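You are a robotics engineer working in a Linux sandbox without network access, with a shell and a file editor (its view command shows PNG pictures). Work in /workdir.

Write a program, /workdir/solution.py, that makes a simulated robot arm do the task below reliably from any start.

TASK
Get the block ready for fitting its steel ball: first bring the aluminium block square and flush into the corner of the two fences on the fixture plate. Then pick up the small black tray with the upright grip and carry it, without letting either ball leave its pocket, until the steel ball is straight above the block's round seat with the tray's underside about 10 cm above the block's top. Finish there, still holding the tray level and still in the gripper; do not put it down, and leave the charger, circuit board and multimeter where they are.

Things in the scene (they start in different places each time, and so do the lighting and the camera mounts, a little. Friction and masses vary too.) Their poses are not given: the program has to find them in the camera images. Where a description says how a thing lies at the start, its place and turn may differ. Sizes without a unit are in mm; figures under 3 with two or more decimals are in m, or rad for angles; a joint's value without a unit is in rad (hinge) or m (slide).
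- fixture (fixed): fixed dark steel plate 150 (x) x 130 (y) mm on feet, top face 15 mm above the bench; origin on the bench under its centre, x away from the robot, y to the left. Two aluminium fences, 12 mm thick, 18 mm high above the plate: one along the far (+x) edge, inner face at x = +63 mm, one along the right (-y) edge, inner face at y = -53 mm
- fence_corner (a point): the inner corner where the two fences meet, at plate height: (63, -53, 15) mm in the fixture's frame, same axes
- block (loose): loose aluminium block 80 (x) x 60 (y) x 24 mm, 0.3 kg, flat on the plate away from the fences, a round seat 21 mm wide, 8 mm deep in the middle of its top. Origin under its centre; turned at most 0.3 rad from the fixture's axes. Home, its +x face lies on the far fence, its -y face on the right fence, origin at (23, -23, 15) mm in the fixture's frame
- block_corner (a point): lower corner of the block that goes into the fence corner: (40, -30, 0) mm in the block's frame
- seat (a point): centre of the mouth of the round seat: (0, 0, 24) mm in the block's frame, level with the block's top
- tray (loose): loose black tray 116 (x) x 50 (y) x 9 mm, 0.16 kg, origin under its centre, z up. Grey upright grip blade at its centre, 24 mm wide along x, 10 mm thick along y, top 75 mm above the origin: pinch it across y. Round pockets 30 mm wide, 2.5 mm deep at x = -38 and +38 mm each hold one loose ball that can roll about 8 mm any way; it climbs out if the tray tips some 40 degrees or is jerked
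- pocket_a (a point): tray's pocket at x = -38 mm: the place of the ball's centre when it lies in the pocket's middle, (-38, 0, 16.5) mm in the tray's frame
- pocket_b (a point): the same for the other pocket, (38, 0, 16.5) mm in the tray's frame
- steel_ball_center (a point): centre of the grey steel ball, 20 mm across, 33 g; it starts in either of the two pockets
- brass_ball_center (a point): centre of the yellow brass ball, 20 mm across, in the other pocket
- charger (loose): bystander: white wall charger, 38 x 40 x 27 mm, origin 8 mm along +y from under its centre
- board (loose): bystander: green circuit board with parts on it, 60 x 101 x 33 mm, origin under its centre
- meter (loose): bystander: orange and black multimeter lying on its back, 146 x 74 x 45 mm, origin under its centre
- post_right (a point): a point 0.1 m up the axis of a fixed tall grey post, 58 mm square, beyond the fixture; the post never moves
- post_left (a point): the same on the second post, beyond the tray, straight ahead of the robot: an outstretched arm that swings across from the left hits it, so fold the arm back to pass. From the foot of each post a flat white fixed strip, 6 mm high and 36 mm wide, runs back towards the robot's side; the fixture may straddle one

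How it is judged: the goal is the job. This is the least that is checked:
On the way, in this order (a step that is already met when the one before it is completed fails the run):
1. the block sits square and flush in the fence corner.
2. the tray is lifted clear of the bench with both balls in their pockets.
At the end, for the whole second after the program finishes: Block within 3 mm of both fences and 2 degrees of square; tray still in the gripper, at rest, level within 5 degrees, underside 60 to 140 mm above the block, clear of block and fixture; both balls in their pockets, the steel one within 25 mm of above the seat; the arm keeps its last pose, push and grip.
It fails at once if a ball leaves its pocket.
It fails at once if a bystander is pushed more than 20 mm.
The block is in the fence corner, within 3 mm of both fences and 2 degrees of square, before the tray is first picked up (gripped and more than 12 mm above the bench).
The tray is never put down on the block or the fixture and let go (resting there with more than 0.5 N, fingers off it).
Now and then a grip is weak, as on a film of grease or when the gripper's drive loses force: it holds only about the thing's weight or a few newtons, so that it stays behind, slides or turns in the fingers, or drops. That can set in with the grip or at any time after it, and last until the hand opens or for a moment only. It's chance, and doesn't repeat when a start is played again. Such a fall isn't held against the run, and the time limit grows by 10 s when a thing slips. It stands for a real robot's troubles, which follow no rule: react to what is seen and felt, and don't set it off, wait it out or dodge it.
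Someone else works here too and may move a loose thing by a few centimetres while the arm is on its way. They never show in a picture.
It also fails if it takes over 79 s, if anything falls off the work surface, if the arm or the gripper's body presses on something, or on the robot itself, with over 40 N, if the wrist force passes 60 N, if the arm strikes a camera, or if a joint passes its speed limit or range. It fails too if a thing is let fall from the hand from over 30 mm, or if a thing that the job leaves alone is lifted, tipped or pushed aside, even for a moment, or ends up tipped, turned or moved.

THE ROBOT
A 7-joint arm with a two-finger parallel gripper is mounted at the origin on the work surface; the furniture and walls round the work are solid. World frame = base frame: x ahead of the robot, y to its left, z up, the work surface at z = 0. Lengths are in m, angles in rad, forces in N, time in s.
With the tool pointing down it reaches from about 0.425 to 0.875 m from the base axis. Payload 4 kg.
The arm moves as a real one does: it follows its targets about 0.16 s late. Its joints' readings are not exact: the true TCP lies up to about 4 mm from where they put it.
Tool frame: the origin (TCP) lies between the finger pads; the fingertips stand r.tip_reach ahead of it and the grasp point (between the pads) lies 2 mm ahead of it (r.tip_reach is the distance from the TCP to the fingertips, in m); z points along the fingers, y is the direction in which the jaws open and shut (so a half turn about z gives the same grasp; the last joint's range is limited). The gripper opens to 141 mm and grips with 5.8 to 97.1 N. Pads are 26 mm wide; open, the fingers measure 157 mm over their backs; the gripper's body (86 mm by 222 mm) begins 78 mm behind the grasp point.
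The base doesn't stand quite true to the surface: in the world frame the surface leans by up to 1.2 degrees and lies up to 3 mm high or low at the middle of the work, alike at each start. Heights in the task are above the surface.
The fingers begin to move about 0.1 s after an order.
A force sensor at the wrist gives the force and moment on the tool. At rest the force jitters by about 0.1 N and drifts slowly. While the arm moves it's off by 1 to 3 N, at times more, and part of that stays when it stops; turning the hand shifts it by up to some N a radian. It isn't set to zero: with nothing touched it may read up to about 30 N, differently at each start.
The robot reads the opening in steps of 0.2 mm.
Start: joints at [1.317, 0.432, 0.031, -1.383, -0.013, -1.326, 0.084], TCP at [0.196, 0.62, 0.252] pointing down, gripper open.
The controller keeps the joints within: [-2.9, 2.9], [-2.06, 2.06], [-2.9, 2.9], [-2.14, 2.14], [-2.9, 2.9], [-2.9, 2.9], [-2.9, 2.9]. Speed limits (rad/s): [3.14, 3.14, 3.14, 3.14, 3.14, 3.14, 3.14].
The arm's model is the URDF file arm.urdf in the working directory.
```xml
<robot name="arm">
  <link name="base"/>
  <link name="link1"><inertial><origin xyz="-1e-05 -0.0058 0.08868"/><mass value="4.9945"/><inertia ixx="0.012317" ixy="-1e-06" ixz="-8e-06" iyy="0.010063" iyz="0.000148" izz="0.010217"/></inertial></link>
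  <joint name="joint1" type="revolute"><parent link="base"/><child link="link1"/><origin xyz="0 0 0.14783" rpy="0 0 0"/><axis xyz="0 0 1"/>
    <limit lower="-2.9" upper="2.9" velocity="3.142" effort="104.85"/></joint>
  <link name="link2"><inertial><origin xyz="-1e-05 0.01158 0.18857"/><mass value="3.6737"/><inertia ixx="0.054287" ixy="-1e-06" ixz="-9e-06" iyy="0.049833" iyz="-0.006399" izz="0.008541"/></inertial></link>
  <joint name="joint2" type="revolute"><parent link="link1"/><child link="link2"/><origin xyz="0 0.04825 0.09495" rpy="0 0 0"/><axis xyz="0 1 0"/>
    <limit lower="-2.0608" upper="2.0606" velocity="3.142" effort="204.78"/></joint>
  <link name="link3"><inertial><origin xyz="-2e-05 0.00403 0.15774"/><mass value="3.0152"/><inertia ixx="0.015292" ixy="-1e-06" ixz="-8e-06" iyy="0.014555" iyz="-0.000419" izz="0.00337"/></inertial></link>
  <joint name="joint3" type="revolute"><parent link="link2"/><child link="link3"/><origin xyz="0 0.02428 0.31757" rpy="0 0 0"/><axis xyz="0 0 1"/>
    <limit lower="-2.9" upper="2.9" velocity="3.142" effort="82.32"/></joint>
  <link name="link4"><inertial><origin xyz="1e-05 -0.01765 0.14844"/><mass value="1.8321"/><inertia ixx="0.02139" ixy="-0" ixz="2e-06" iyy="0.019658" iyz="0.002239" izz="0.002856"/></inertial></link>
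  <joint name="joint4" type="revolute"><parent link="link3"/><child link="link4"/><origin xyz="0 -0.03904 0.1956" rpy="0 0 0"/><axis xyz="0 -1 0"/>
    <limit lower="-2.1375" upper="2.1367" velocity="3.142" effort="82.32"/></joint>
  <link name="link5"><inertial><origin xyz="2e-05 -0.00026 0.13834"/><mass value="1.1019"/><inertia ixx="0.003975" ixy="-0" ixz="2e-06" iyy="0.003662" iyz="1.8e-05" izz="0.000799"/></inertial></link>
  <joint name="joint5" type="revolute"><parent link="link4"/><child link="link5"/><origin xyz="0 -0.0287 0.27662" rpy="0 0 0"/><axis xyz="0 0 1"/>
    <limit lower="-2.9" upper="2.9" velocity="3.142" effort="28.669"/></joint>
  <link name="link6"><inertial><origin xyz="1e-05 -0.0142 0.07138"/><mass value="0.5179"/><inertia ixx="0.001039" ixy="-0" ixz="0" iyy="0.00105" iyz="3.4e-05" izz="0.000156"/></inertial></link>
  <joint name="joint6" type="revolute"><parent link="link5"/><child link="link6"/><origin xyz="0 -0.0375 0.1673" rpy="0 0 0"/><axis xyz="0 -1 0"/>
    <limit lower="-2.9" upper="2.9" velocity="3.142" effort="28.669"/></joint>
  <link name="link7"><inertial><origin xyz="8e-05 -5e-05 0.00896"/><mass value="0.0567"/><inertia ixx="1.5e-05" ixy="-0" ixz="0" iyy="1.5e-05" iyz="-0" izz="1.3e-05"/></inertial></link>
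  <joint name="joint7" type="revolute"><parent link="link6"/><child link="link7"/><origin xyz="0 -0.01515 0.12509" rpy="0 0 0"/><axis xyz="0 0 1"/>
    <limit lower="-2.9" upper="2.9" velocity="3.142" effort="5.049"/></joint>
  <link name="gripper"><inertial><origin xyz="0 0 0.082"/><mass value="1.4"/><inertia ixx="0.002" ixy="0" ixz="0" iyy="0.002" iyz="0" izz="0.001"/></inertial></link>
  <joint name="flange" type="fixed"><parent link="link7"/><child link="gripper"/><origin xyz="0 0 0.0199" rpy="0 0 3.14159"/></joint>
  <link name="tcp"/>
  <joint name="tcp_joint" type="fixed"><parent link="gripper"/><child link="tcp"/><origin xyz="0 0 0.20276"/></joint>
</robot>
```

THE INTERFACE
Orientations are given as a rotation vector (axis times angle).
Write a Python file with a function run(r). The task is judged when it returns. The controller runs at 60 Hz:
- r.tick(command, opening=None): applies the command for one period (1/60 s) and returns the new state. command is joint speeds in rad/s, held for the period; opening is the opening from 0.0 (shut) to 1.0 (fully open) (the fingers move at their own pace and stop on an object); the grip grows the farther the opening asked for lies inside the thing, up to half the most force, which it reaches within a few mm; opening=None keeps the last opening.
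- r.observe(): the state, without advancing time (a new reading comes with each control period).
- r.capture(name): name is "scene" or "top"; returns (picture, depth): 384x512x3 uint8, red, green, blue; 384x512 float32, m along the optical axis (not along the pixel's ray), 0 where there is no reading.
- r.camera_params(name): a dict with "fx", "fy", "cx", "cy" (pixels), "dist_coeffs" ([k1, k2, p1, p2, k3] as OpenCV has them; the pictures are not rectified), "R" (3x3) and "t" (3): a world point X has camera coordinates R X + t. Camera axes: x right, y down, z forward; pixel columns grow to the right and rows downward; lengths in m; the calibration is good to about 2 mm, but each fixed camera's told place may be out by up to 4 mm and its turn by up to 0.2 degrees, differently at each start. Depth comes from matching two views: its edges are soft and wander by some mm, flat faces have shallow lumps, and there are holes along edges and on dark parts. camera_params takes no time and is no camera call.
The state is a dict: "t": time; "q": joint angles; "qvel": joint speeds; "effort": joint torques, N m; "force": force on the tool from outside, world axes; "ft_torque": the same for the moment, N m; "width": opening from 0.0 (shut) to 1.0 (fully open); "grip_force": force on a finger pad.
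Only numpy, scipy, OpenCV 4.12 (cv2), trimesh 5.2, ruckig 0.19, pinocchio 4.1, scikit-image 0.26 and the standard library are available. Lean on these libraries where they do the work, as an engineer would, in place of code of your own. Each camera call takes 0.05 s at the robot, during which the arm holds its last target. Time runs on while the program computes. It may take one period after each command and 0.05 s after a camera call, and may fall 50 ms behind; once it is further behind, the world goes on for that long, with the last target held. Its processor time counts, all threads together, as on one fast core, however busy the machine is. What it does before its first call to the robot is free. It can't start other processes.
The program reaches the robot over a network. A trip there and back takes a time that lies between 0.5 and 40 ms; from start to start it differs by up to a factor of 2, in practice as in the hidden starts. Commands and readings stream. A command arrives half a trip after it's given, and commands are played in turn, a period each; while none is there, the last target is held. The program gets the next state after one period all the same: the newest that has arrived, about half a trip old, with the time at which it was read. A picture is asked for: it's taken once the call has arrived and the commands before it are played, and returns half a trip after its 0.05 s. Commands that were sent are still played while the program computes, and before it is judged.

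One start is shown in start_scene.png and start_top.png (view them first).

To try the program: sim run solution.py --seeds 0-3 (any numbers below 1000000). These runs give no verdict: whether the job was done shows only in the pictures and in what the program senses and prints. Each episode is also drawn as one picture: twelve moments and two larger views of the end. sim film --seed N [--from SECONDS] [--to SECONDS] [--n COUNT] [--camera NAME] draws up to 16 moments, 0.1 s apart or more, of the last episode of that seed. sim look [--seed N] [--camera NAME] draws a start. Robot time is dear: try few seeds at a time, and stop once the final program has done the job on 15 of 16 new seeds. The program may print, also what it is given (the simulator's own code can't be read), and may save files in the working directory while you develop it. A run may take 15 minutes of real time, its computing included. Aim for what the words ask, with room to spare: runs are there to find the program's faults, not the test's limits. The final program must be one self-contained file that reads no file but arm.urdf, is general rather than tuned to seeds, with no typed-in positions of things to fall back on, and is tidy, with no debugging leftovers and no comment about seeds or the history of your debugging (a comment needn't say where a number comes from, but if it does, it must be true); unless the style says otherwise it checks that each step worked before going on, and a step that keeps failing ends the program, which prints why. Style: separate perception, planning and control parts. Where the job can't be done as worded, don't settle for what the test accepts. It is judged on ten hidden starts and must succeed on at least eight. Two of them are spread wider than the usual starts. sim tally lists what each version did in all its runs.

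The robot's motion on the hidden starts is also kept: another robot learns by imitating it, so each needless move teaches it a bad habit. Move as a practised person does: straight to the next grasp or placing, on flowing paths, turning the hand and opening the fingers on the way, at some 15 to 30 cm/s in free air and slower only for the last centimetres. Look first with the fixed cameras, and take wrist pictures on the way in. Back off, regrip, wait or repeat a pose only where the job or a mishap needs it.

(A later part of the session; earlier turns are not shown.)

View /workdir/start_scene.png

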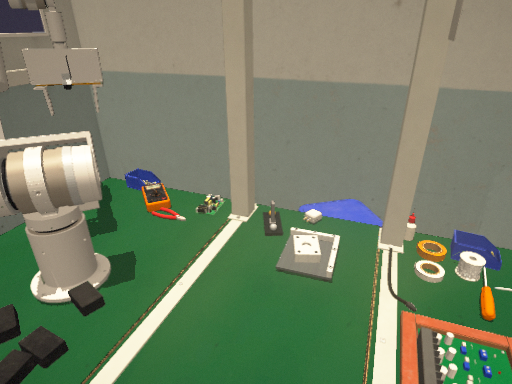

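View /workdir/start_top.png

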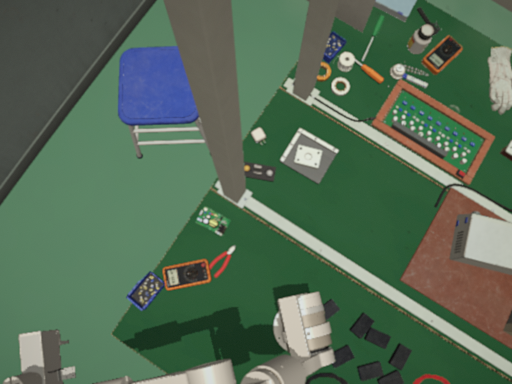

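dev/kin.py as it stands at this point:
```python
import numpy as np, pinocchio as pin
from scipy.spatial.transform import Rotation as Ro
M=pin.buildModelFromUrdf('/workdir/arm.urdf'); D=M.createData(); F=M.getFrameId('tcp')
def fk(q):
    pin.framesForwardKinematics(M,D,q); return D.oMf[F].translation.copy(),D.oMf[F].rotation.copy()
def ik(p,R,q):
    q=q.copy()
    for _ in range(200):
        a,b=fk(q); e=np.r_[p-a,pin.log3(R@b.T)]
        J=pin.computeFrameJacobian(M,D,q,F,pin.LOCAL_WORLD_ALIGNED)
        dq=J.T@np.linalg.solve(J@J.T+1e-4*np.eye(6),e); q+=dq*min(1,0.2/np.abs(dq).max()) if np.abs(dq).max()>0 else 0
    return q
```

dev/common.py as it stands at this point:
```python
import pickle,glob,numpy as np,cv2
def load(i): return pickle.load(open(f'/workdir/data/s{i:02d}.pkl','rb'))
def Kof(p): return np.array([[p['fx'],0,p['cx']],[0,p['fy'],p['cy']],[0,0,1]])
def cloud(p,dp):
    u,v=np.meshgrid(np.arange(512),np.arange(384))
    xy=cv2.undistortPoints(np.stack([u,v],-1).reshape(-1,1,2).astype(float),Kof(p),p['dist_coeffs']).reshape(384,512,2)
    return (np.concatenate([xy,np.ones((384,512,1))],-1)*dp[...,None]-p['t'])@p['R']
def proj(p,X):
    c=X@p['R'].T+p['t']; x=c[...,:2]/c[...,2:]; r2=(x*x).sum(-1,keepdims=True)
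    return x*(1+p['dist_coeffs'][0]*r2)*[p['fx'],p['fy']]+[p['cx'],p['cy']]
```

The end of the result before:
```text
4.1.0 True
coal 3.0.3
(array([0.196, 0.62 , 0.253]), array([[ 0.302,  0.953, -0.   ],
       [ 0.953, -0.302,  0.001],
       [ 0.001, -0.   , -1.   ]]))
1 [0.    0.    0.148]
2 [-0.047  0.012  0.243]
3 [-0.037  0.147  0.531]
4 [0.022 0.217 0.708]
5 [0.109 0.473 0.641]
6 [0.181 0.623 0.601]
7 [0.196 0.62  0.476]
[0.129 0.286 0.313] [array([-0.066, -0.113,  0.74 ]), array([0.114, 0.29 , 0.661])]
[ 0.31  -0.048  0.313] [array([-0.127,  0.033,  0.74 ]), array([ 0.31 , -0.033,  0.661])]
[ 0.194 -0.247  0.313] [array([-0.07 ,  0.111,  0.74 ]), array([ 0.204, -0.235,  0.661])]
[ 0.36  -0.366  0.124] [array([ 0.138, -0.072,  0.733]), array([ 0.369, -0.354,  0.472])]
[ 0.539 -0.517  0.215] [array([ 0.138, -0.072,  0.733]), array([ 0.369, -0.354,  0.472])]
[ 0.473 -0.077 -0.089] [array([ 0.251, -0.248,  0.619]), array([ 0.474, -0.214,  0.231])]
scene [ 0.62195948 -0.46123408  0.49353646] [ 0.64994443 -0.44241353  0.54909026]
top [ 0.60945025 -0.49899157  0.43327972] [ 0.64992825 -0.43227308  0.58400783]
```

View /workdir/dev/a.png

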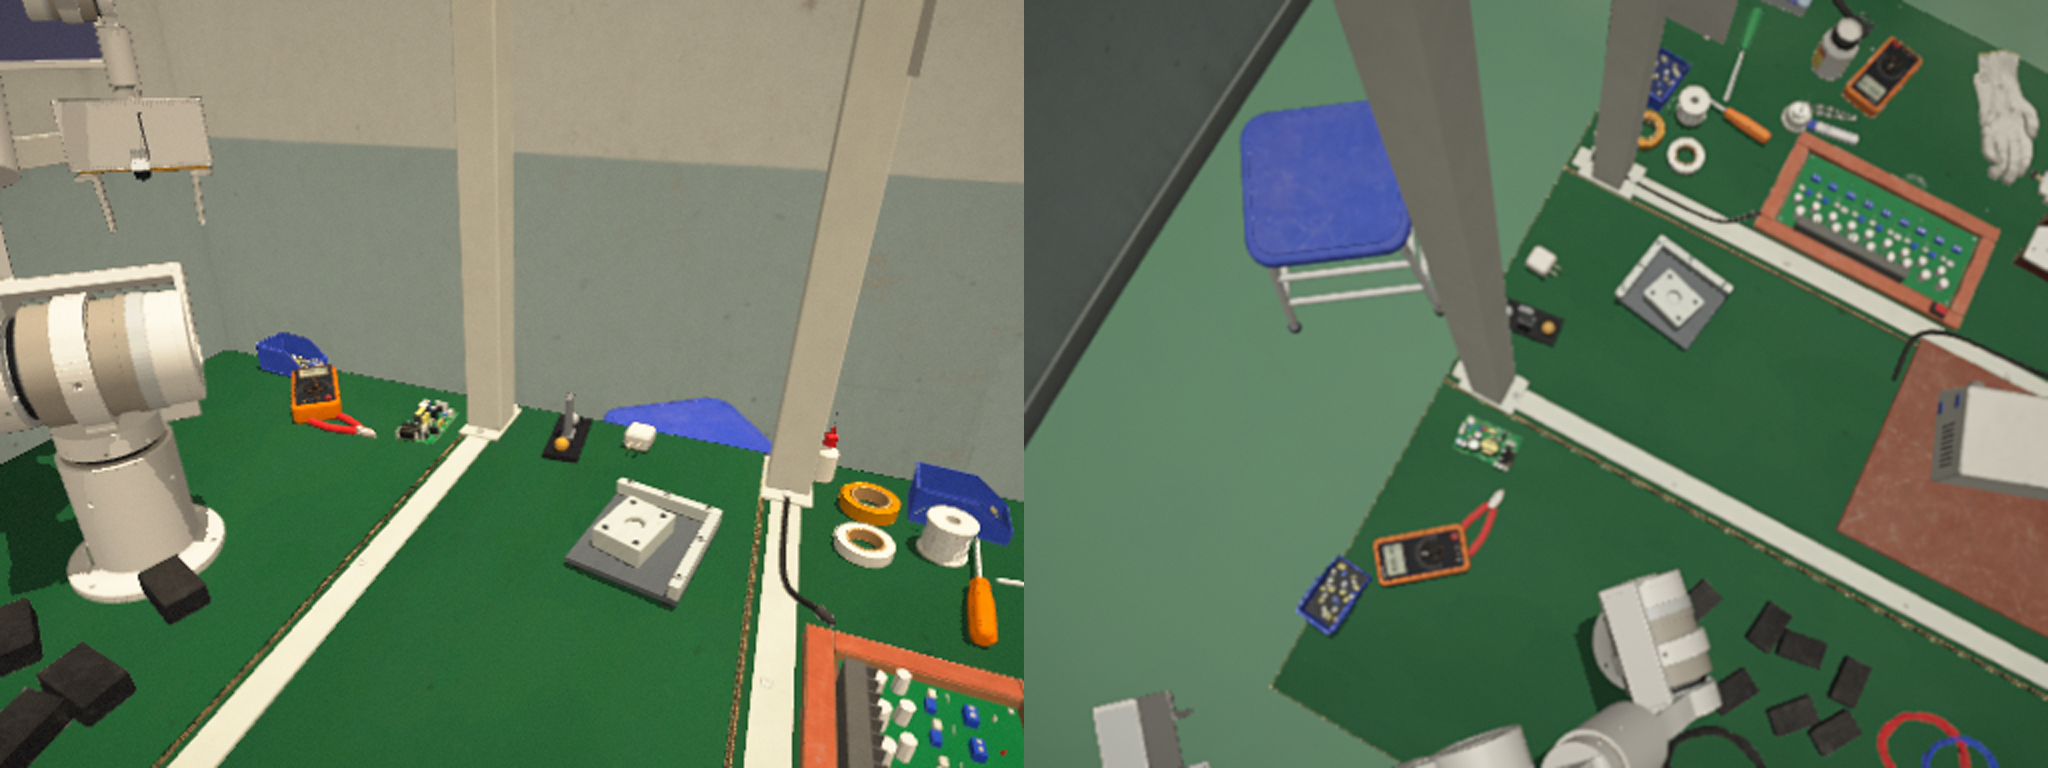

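```bash
cd /workdir; cat > dev/survey.py <<'E'
import numpy as np, pickle
def run(r):
    s=r.observe(); tgt=s['q'].copy(); log=[]; shots=[]
    P={n:r.camera_params(n) for n in ('scene','top')}
    def go(q,T,op=None):
        nonlocal tgt
        q=np.array(q,float); q0=tgt.copy(); n=int(T*60)
        for k in range(1,n+36):
            u=min(1,k/n); x=q0+(q-q0)*(10*u**3-15*u**4+6*u**5)
            s=r.tick((x-tgt)*60,op); tgt=x; log.append((tgt.copy(),s))
    def shot():
        shots.append((r.observe(),{n:r.capture(n) for n in P}))
    shot()
    go([1.0,-0.25,0,-2.0,0,-1.39,0.08],1.5); shot()
    go([-0.75,-0.25,0,-2.0,0,-1.39,0.08],2.2,0.4); shot()
    go([-0.7,0.25,0,-1.9,0,-0.99,0.08],1.3); shot()
    go([-0.7,0.25,0,-1.9,0,-0.99,1.6],1.3,0.0); shot()
    go([-0.7,0.1,0,-2.1,0,-0.3,0.08],1.5,1.0); shot()
    go([-0.9,0.3,0.5,-2.0,-0.8,-0.6,0.6],1.5,0.4); shot()
    pickle.dump(dict(P=P,log=log,shots=shots),open('/workdir/data/survey.pkl','wb'))
E
cd dev; python - <<'E'
from kin import *
np.set_printoptions(precision=3,suppress=True)
for q in ([-0.7,0.25,0,-1.9,0,-0.99,0.08],[-0.7,0.1,0,-2.1,0,-0.3,0.08],[-0.9,0.3,0.5,-2.0,-0.8,-0.6,0.6],[-0.9,0.15,0.5,-2.0,0.8,-0.6,0.6],[-1.1,0.15,0.4,-2.0,-0.8,-0.6,0.6]):
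    p,R=fk(np.array(q)); print(p,R[:,2],R[:,1], [D.oMi[i].translation for i in (4,6)])
E
```

```text
[ 0.351 -0.358  0.149] [ 0.001 -0.001 -1.   ] [-0.703 -0.711 -0.   ] [array([ 0.119, -0.056,  0.74 ]), array([ 0.36 , -0.346,  0.497])]
[ 0.442 -0.435  0.214] [ 0.458 -0.386 -0.801] [-0.691 -0.721 -0.048] [array([ 0.061, -0.007,  0.753]), array([ 0.293, -0.289,  0.492])]
[ 0.539 -0.428  0.16 ] [ 0.234 -0.414 -0.879] [-0.457 -0.845  0.277] [array([ 0.135, -0.109,  0.727]), array([ 0.456, -0.27 ,  0.459])]
[ 0.617 -0.153  0.217] [ 0.631  0.229 -0.741] [-0.774  0.118 -0.622] [array([ 0.089, -0.051,  0.747]), array([ 0.407, -0.226,  0.485])]
[ 0.388 -0.565  0.26 ] [ 0.137 -0.587 -0.798] [-0.698 -0.629  0.343] [array([ 0.074, -0.065,  0.748]), array([ 0.343, -0.349,  0.529])]
```

```bash
cd /workdir; sed -i 's/\[-0.9,0.3,0.5,-2.0,-0.8,-0.6,0.6\]/[-1.1,0.15,0.4,-2.0,-0.8,-0.6,0.6]/' dev/survey.py; sim run dev/survey.py --seeds 0 --film; cd dev; cat > v5.py <<'E'
from common import *
d=pickle.load(open('../data/survey.pkl','rb'))
cv2.imwrite('a.png',np.vstack([np.hstack([s[1][n][0][...,::-1] for s in d['shots'][k:k+3]]) for n in ('scene','top') for k in (1,4)]))
T=np.array([l[0] for l in d['log']]); Q=np.array([l[1]['q'] for l in d['log']]); t=np.array([l[1]['t'] for l in d['log']])
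np.set_printoptions(precision=4,suppress=True,linewidth=150)
for k in range(120,330,8): print(k,round(t[k],3),T[k,0],Q[k,0],d['log'][k][1]['force'],round(d['log'][k][1]['width'],3))
print((T-Q)[[124,291,404,517,640,-1]])
E
python v5.py; ls ../pics
```

View /workdir/dev/a.png

```text
seed 0: ran (14.89 s)
  peaks (forces smoothed over 0.04 s; joint_speed as a share of its limit): {'wrist_N': 2.44, 'joint_speed': 0.67}
seed 0 drawn, picture: /workdir/pics/film_17_0.png
1 run
120 2.125 1.0 1.0021324077336695 [ 3.2884  5.2397 -9.4912] 1.001
128 2.375 0.999534903099095 1.002157943206732 [ 3.4403  5.2266 -9.3442] 1.001
136 2.508 0.9885797045656345 1.0019895772014595 [ 3.3761  5.1503 -9.475 ] 0.945
144 2.642 0.9521253370318781 0.9982197692130136 [ 3.4451  5.4973 -9.3808] 0.816
152 2.775 0.8816076856568171 0.9632936610433026 [ 3.5163  6.3876 -9.9358] 0.682
160 2.908 0.7743866849631484 0.897687997213678 [ 3.8956  5.1989 -9.0936] 0.547
168 3.042 0.6327160493827162 0.7975298370975208 [ 3.4836  5.8771 -7.4913] 0.423
176 3.175 0.4627130038019549 0.6634204302972861 [ 3.7333  5.1742 -9.7738] 0.401
184 3.308 0.27332801410733265 0.5002977049183565 [ 6.1968  3.5649 -9.1318] 0.4
192 3.442 0.07531451773079167 0.3162381009213364 [ 4.9791  4.2653 -7.4399] 0.4
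200 3.575 -0.11980134580480684 0.12154718710513411 [ 6.1572  2.6951 -9.129 ] 0.4
208 3.708 -0.3007510043402395 -0.07318112386253255 [ 5.4228  1.2168 -8.5973] 0.4
216 3.842 -0.45755372253448456 -0.2615977239678879 [ 5.3813  0.3946 -7.8954] 0.4
224 3.975 -0.582546871319269 -0.422032713365554 [ 4.0724 -0.3308 -9.0467] 0.4
232 4.108 -0.6714161973536339 -0.552539129946768 [ 5.4767  0.4382 -8.0088] 0.4
240 4.242 -0.7242260924784898 -0.6485321452982573 [ 4.1688  0.189  -8.1896] 0.4
248 4.375 -0.7464498631711711 -0.7091930758944894 [ 2.8267  1.8523 -8.8716] 0.4
256 4.508 -0.75 -0.738291399490012 [ 3.9971  1.1028 -8.921 ] 0.4
264 4.642 -0.75 -0.7463494550733583 [ 4.1446  1.2649 -9.0412] 0.4
272 4.775 -0.75 -0.7472367575329247 [ 3.709   1.5474 -8.8325] 0.4
280 4.908 -0.75 -0.7472145777424164 [ 4.1484  1.5344 -8.9404] 0.4
288 5.042 -0.75 -0.7471925152392633 [ 3.8011  1.4264 -8.961 ] 0.4
296 5.292 -0.7498806358896021 -0.747182205123067 [ 3.8213  1.4874 -8.7779] 0.4
304 5.425 -0.7482253086419753 -0.7471128628697484 [ 3.2577  1.7602 -8.4371] 0.4
312 5.558 -0.7437585848642447 -0.7426435998616001 [ 3.2483  2.2318 -7.7342] 0.4
320 5.692 -0.7365028088944298 -0.738398982559734 [ 3.23    1.7647 -6.9824] 0.4
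328 5.825 -0.7273996349776405 -0.7317521610867651 [ 3.7372  0.6683 -7.6489] 0.4
[[-0.0021 -0.0002  0.004  -0.0003  0.0036 -0.0003  0.0013]
 [-0.0028  0.0001  0.0031 -0.0001  0.003   0.0034  0.0014]
 [-0.0037  0.0003  0.0034 -0.      0.0033  0.002   0.0019]
 [-0.0026  0.      0.0036 -0.0001  0.0036  0.0035  0.0012]
 [-0.0026 -0.0003  0.0037 -0.0004  0.0036  0.0028  0.0026]
 [-0.0055  0.0001 -0.0014 -0.      0.0033  0.0022  0.0001]]
film_17_0.png
look_1.png
look_2.png
look_3.png
look_4.png
part_0_0.png
```

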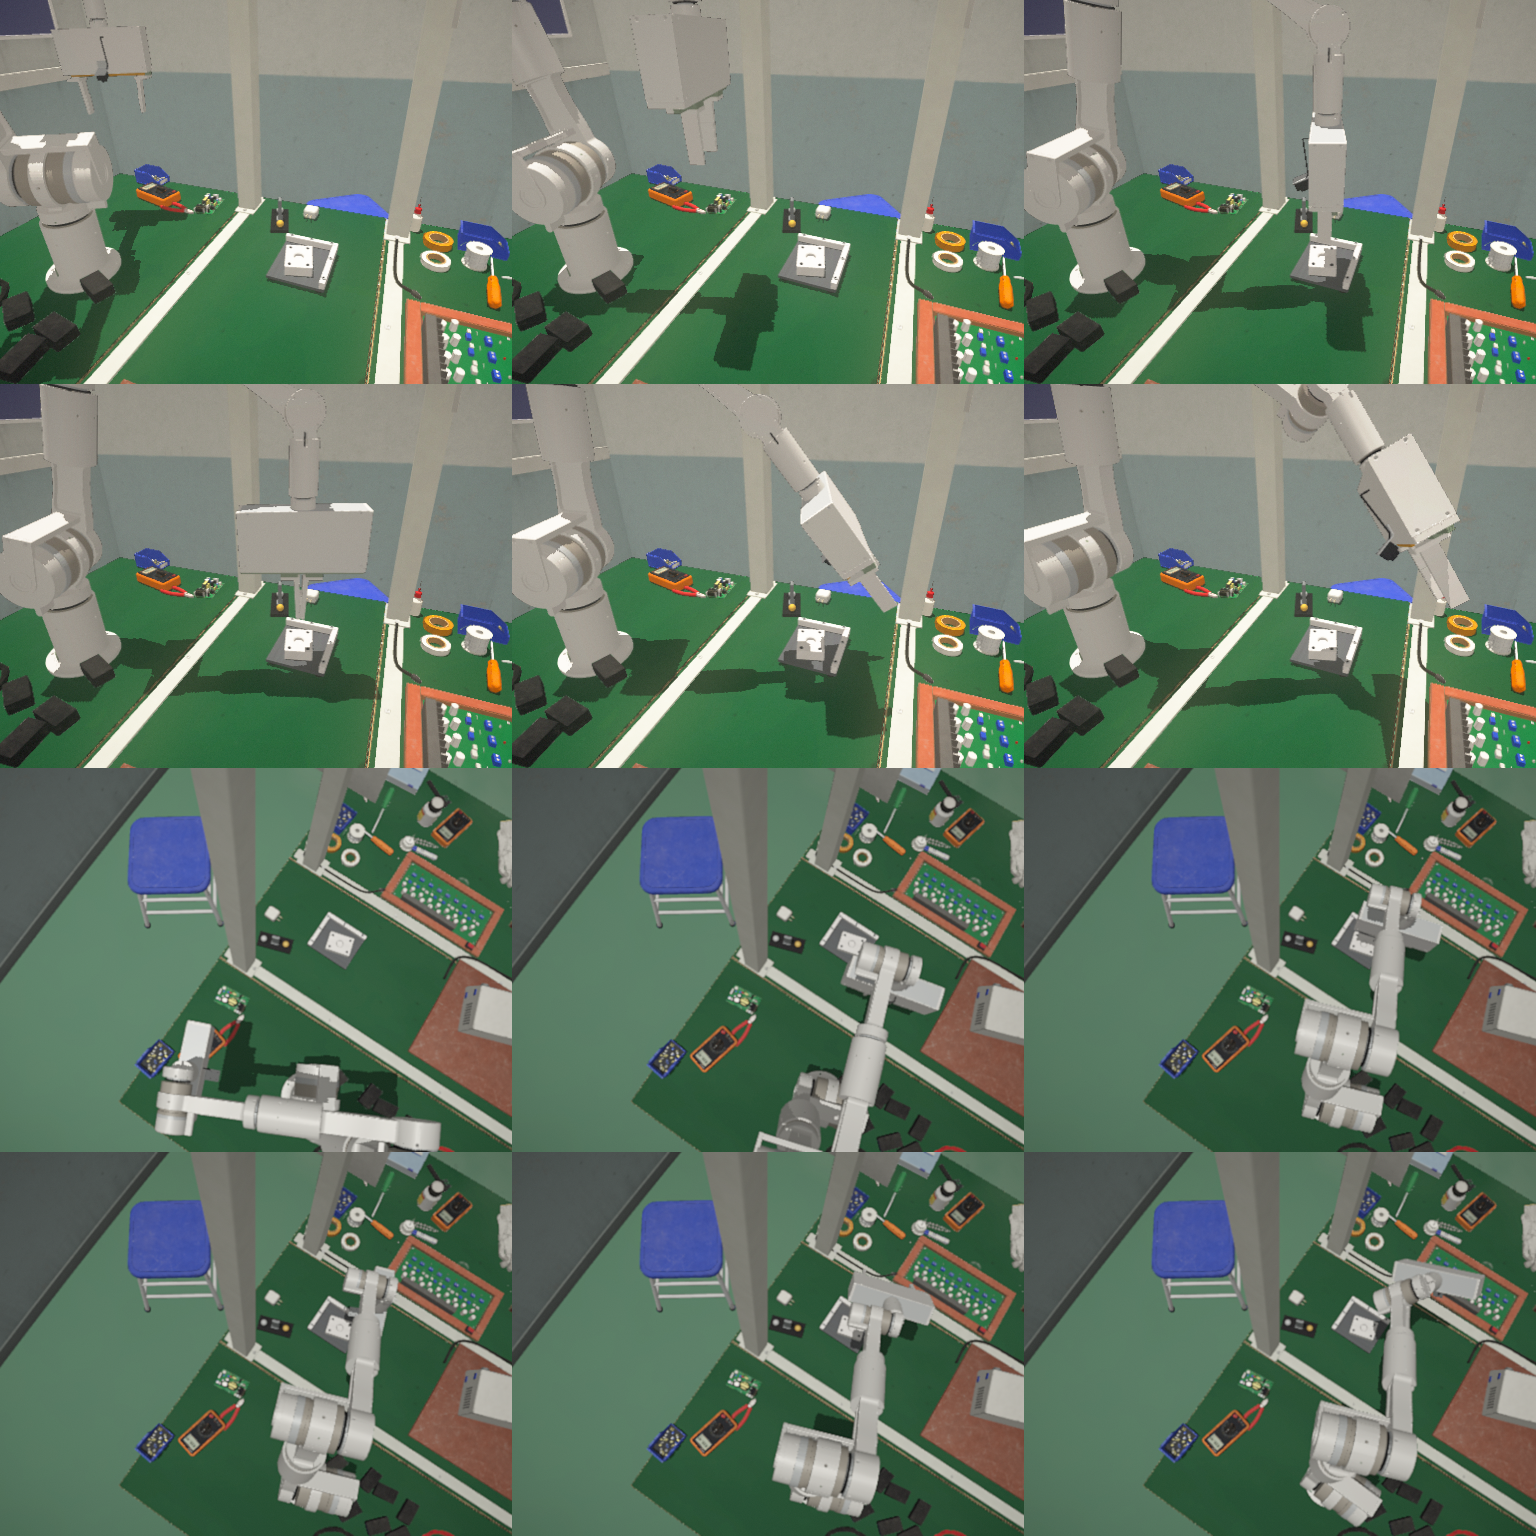

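```bash
cd /workdir/dev; cat > v6.py <<'E'
from common import *
from kin import *
d=pickle.load(open('../data/survey.pkl','rb'))
def panel(P,cols,ax,rng,sc,title):
    W=int((rng[0][1]-rng[0][0])*sc);H=int((rng[1][1]-rng[1][0])*sc)
    im=np.full((H,W,3),255,np.uint8)
    for g in np.arange(-1,1,0.02):
        k=abs(g/0.1-round(g/0.1))<1e-6
        c=(120,120,120) if k else (220,220,220)
        cv2.line(im,(int((g-rng[0][0])*sc),0),(int((g-rng[0][0])*sc),H),c);cv2.line(im,(0,int((rng[1][1]-g)*sc)),(W,int((rng[1][1]-g)*sc)),c)
        if k: cv2.putText(im,'%.1f'%g,(int((g-rng[0][0])*sc),H-3),0,0.4,(0,0,0));cv2.putText(im,'%.1f'%g,(0,int((rng[1][1]-g)*sc)),0,0.4,(0,0,0))
    u=((P[:,ax[0]]-rng[0][0])*sc).astype(int);v=((rng[1][1]-P[:,ax[1]])*sc).astype(int)
    m=(u>=0)&(u<W)&(v>=0)&(v<H); im[v[m],u[m]]=cols[m]
    cv2.putText(im,title,(30,15),0,0.5,(0,0,0)); return im
def pts(frame,shots,cams=('scene','top')):
    out=[];C=[]
    for k in shots:
        s,sh=d['shots'][k]; fk(s['q']); T=D.oMf[F] if frame=='tcp' else D.oMi[frame]
        for n in cams:
            dp=sh[n][1]; X=cloud(d['P'][n],dp)
            g=cv2.morphologyEx(dp,cv2.MORPH_GRADIENT,np.ones((3,3)))
            m=(dp>0)&(g<0.03)&(X[...,2]>0.11)&(np.hypot(X[...,0]-.48,X[...,1]+.02)>0.06)&(np.hypot(X[...,0]-.69,X[...,1]+.385)>0.06)
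            P=(X[m]-T.translation)@T.rotation; out.append(P); C.append(np.tile((0,0,255) if n=='scene' else (255,0,0),(len(P),1)))
    return np.vstack(out),np.vstack(C)
P,C=pts('tcp',range(1,7),('scene',)); m=(np.abs(P[:,:2])<0.15).all(1)
cv2.imwrite('a.png',np.hstack([panel(P[m],C[m],(a,2),((-.15,.15),(-.42,.04)),2500,'tcp '+'xy'[a]) for a in (0,1)]))
rows=[]
for j in (2,3,4,5,6):
    P,C=pts(j,range(0,7)); m=(np.abs(P[:,:2])<0.2).all(1)
    rows.append(np.vstack([panel(P[m],C[m],(a,2),((-.2,.2),(-.15,.42)),1000,'link%d '%j+'xy'[a]) for a in (0,1)]))
cv2.imwrite('b.png',np.hstack(rows))
E
python v6.py
```

View /workdir/dev/a.png

View /workdir/dev/b.png

View /workdir/pics/film_17_0.png

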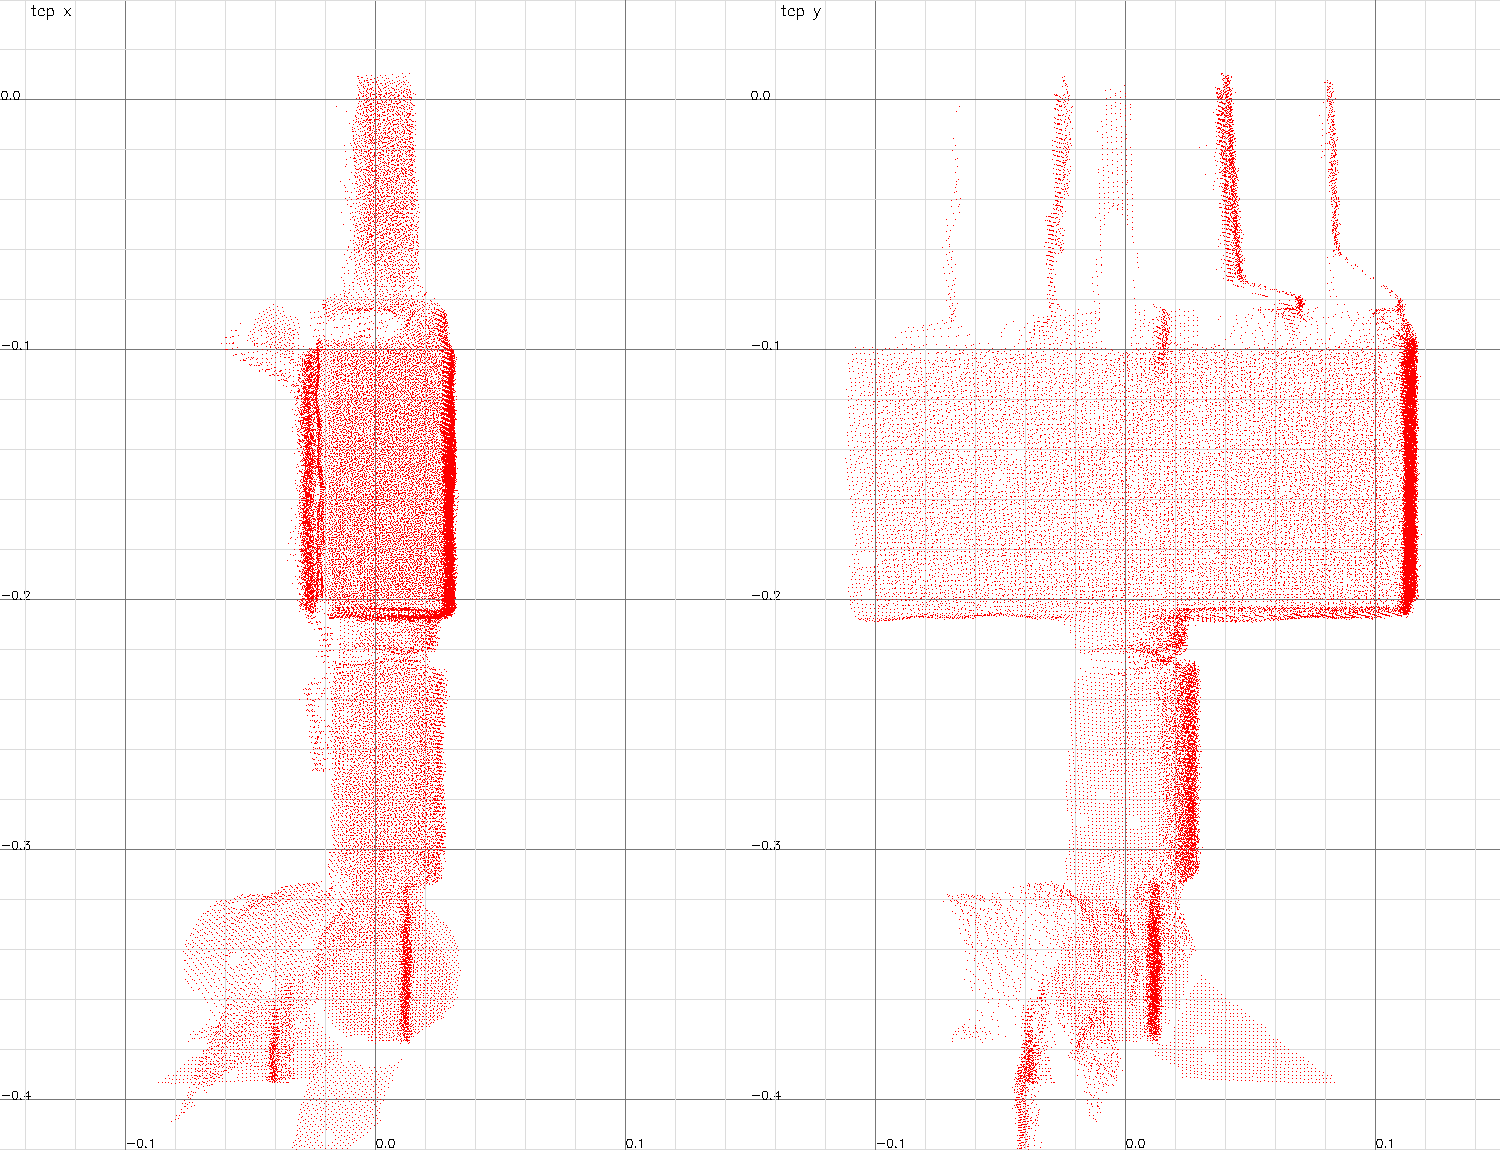

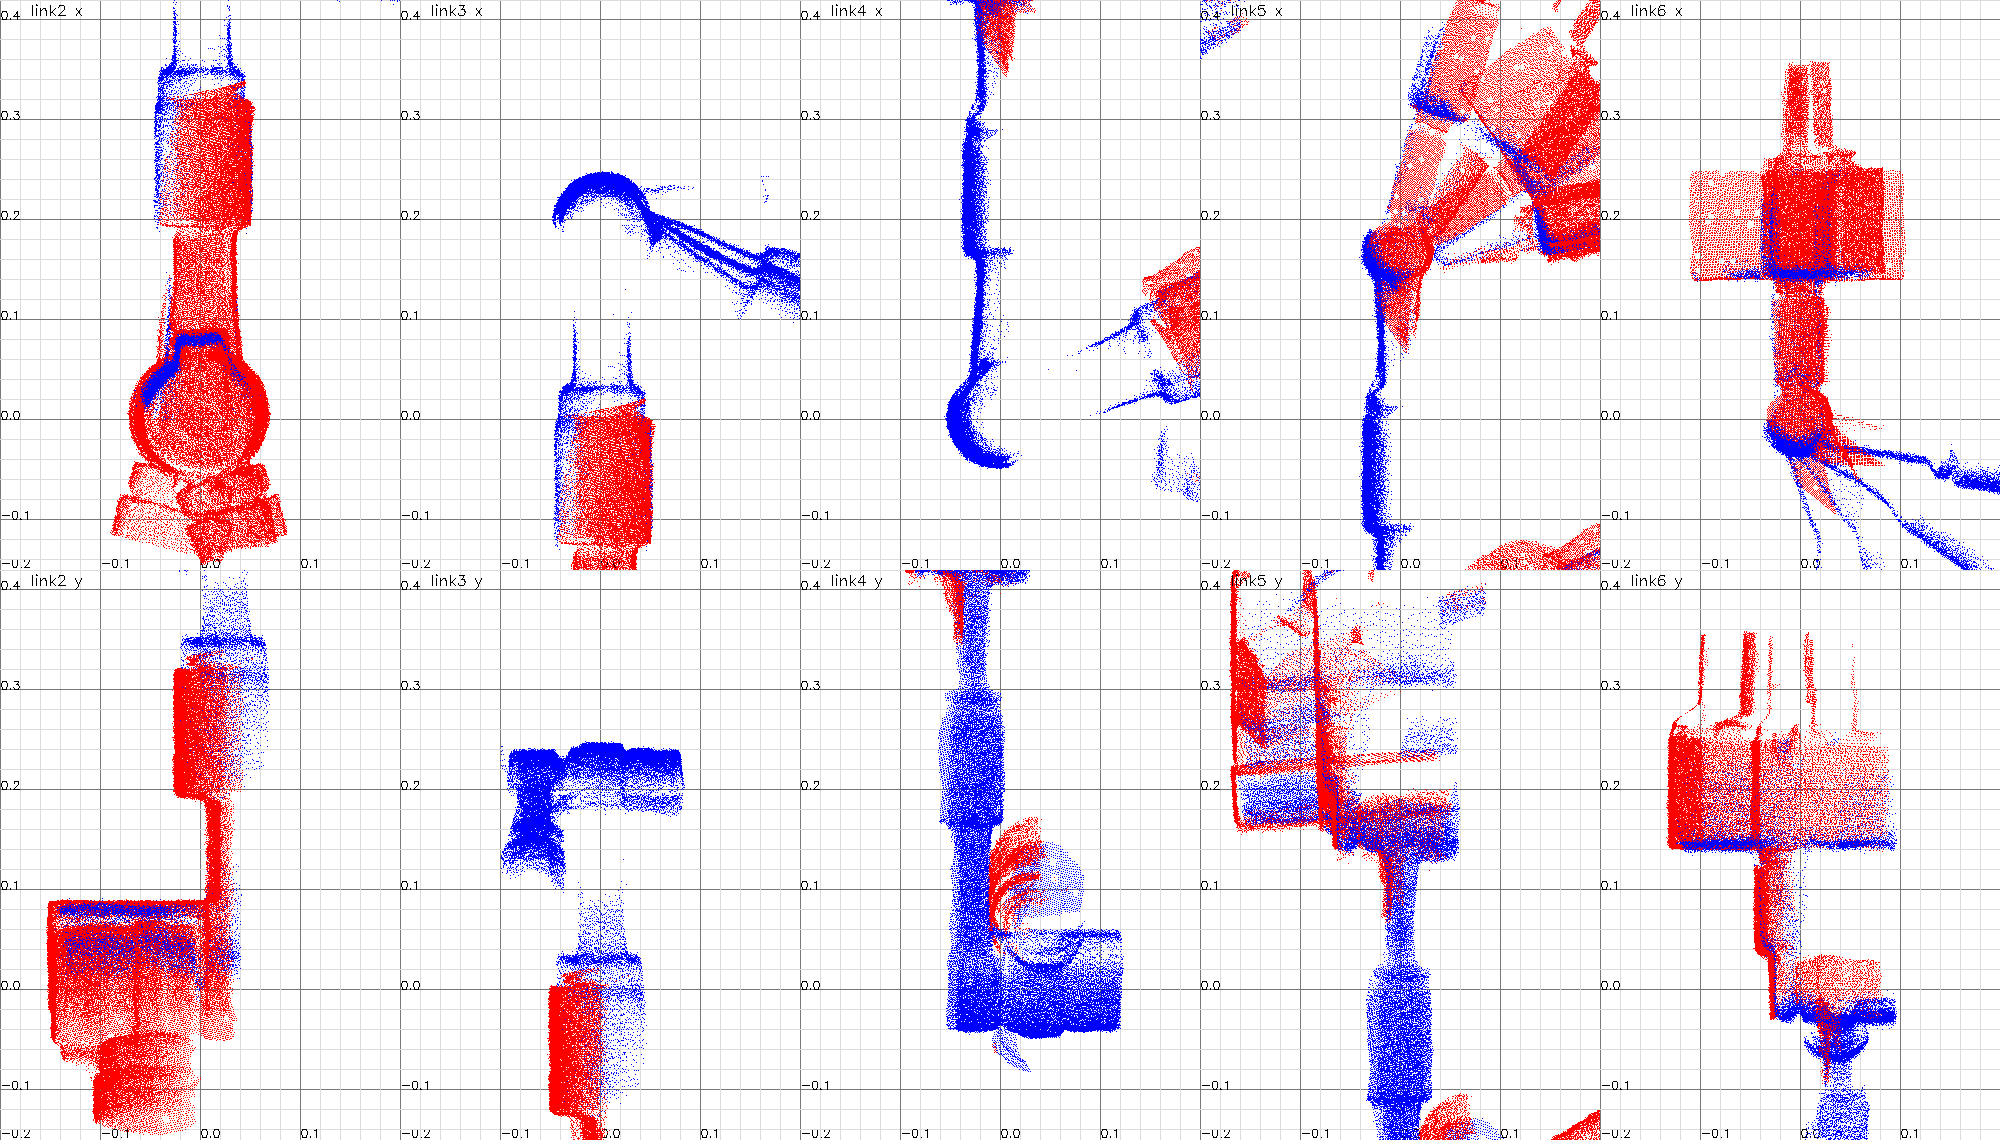

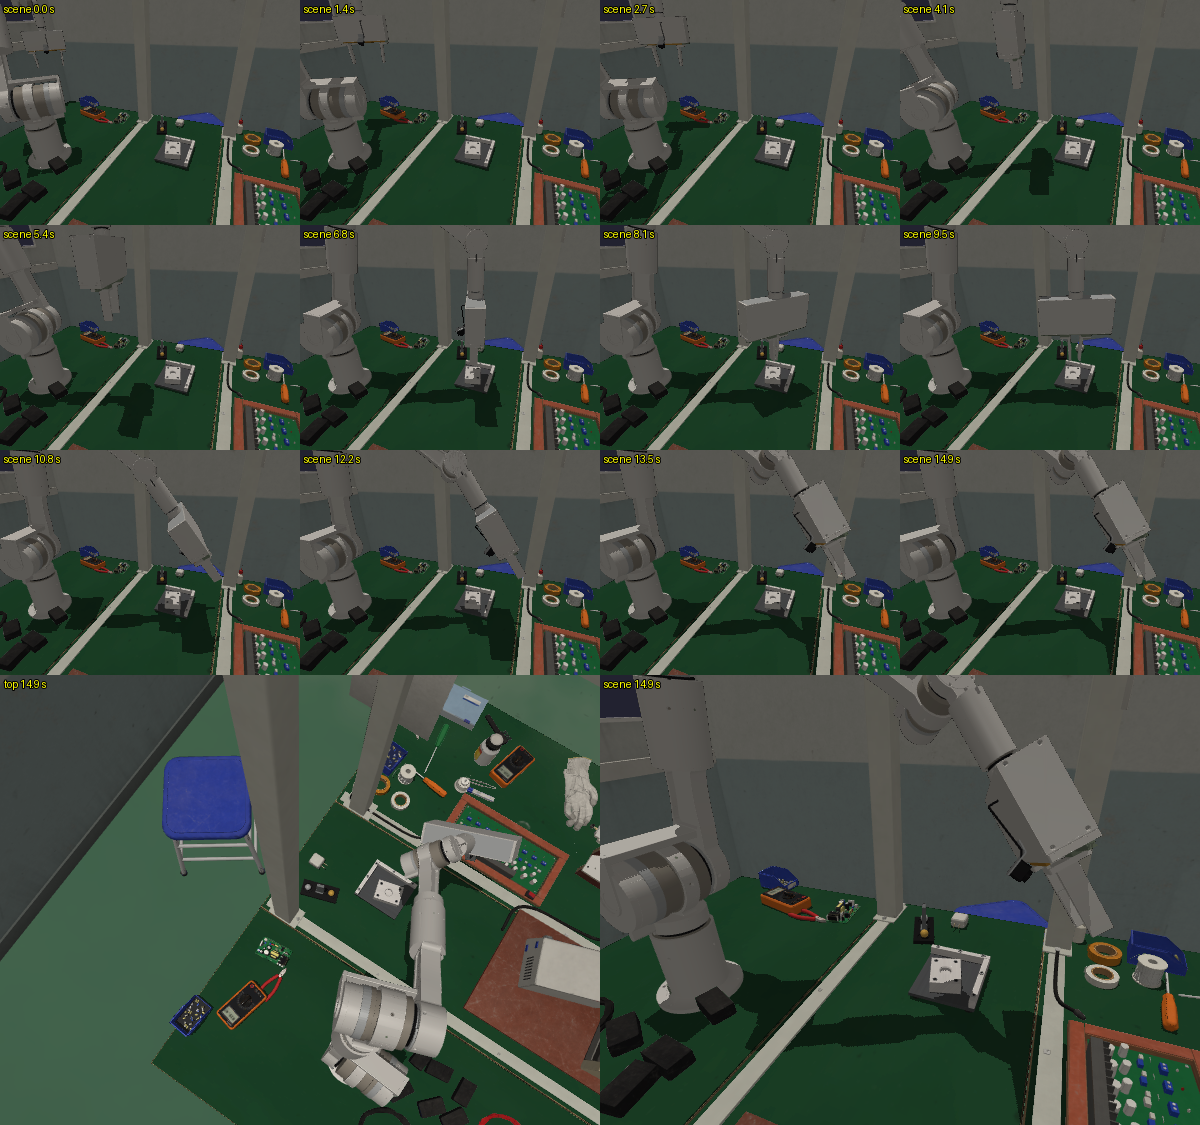

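```bash
cd /workdir/dev; cat > v7.py <<'E'
from common import *
np.set_printoptions(precision=4,suppress=True,linewidth=170)
ims=[]
for i in range(16):
    d=load(i); o=[]
    for n in ('scene','top'):
        im,dp=d[n][0]; X=cloud(d[n+'_p'],dp); c=im.astype(float)
        g=(c[...,1]-np.maximum(c[...,0],c[...,2]))/(c[...,1]+5)
        m=(dp>0)&(g>0.2)&(np.abs(X[...,2])<0.03)&(np.hypot(X[...,0]-.45,X[...,1]+.27)<0.3)
        m=cv2.erode(m.astype(np.uint8),np.ones((3,3)))>0
        P=X[m]; A=np.c_[P[:,0]-.48,P[:,1]+.27,np.ones(len(P))]
        w=np.linalg.lstsq(A,P[:,2],rcond=None)[0]; o+=[*(w*1000),1000*np.std(P[:,2]-A@w)]
        if i<3:
            z=X[...,2]-((X[...,0]-.48)*w[0]+(X[...,1]+.27)*w[1]+w[2])
            ims.append(cv2.applyColorMap((np.clip(z/0.012+.5,0,1)*255).astype(np.uint8),cv2.COLORMAP_TURBO))
            ims.append(cv2.applyColorMap((np.clip(g,0,.6)/.6*255).astype(np.uint8),cv2.COLORMAP_TURBO))
    print(i,np.round(o,1))
cv2.imwrite('a.png',np.vstack([np.hstack(ims[k:k+4]) for k in (0,4,8)]))
E
python v7.py
```

View /workdir/dev/a.png

```text
0 [ 5.1 17.9 -2.   1.3 -0.  13.2  1.8  4.6]
1 [ 0.5 18.4  1.6  1.3  4.  13.5 -3.4  4.5]
2 [ 4.8 18.9 -3.2  1.3  4.7 13.5  1.4  4.7]
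3 [ 2.7 14.5 -0.1  1.3  1.2 11.1 -6.9  4.4]
4 [ 3.1 14.5 -0.6  1.3  5.9 15.5 -3.5  4.9]
5 [ 5.  12.7 -4.3  1.3  3.6  9.6  0.4  4.5]
6 [ 5.9 14.   1.7  1.3  5.2  8.8  4.8  4.7]
7 [ 7.3 13.2  1.   1.3  1.8 10.7 -5.6  4.7]
8 [ 4.1 17.7  0.1  1.3  1.1 15.3 -6.4  4.6]
9 [ 2.9 15.7 -2.4  1.3  8.3 11.8  0.7  4.4]
10 [ 3.7 17.5  2.9  1.3  2.6 14.7 -2.9  4.8]
11 [ 4.9 13.9 -0.9  1.3  6.3 14.4 -4.6  4.8]
12 [ 1.1 14.3 -4.9  1.3  1.6 12.1 -3.   4.6]
13 [ 5.  15.   1.   1.2  2.4 14.7 -4.   4.6]
14 [ 5.1 16.4  0.6  1.3  1.7 14.5  2.   4.6]
15 [ 4.5 18.1 -1.6  1.4 -3.4 10.8 -4.8  4.6]
```

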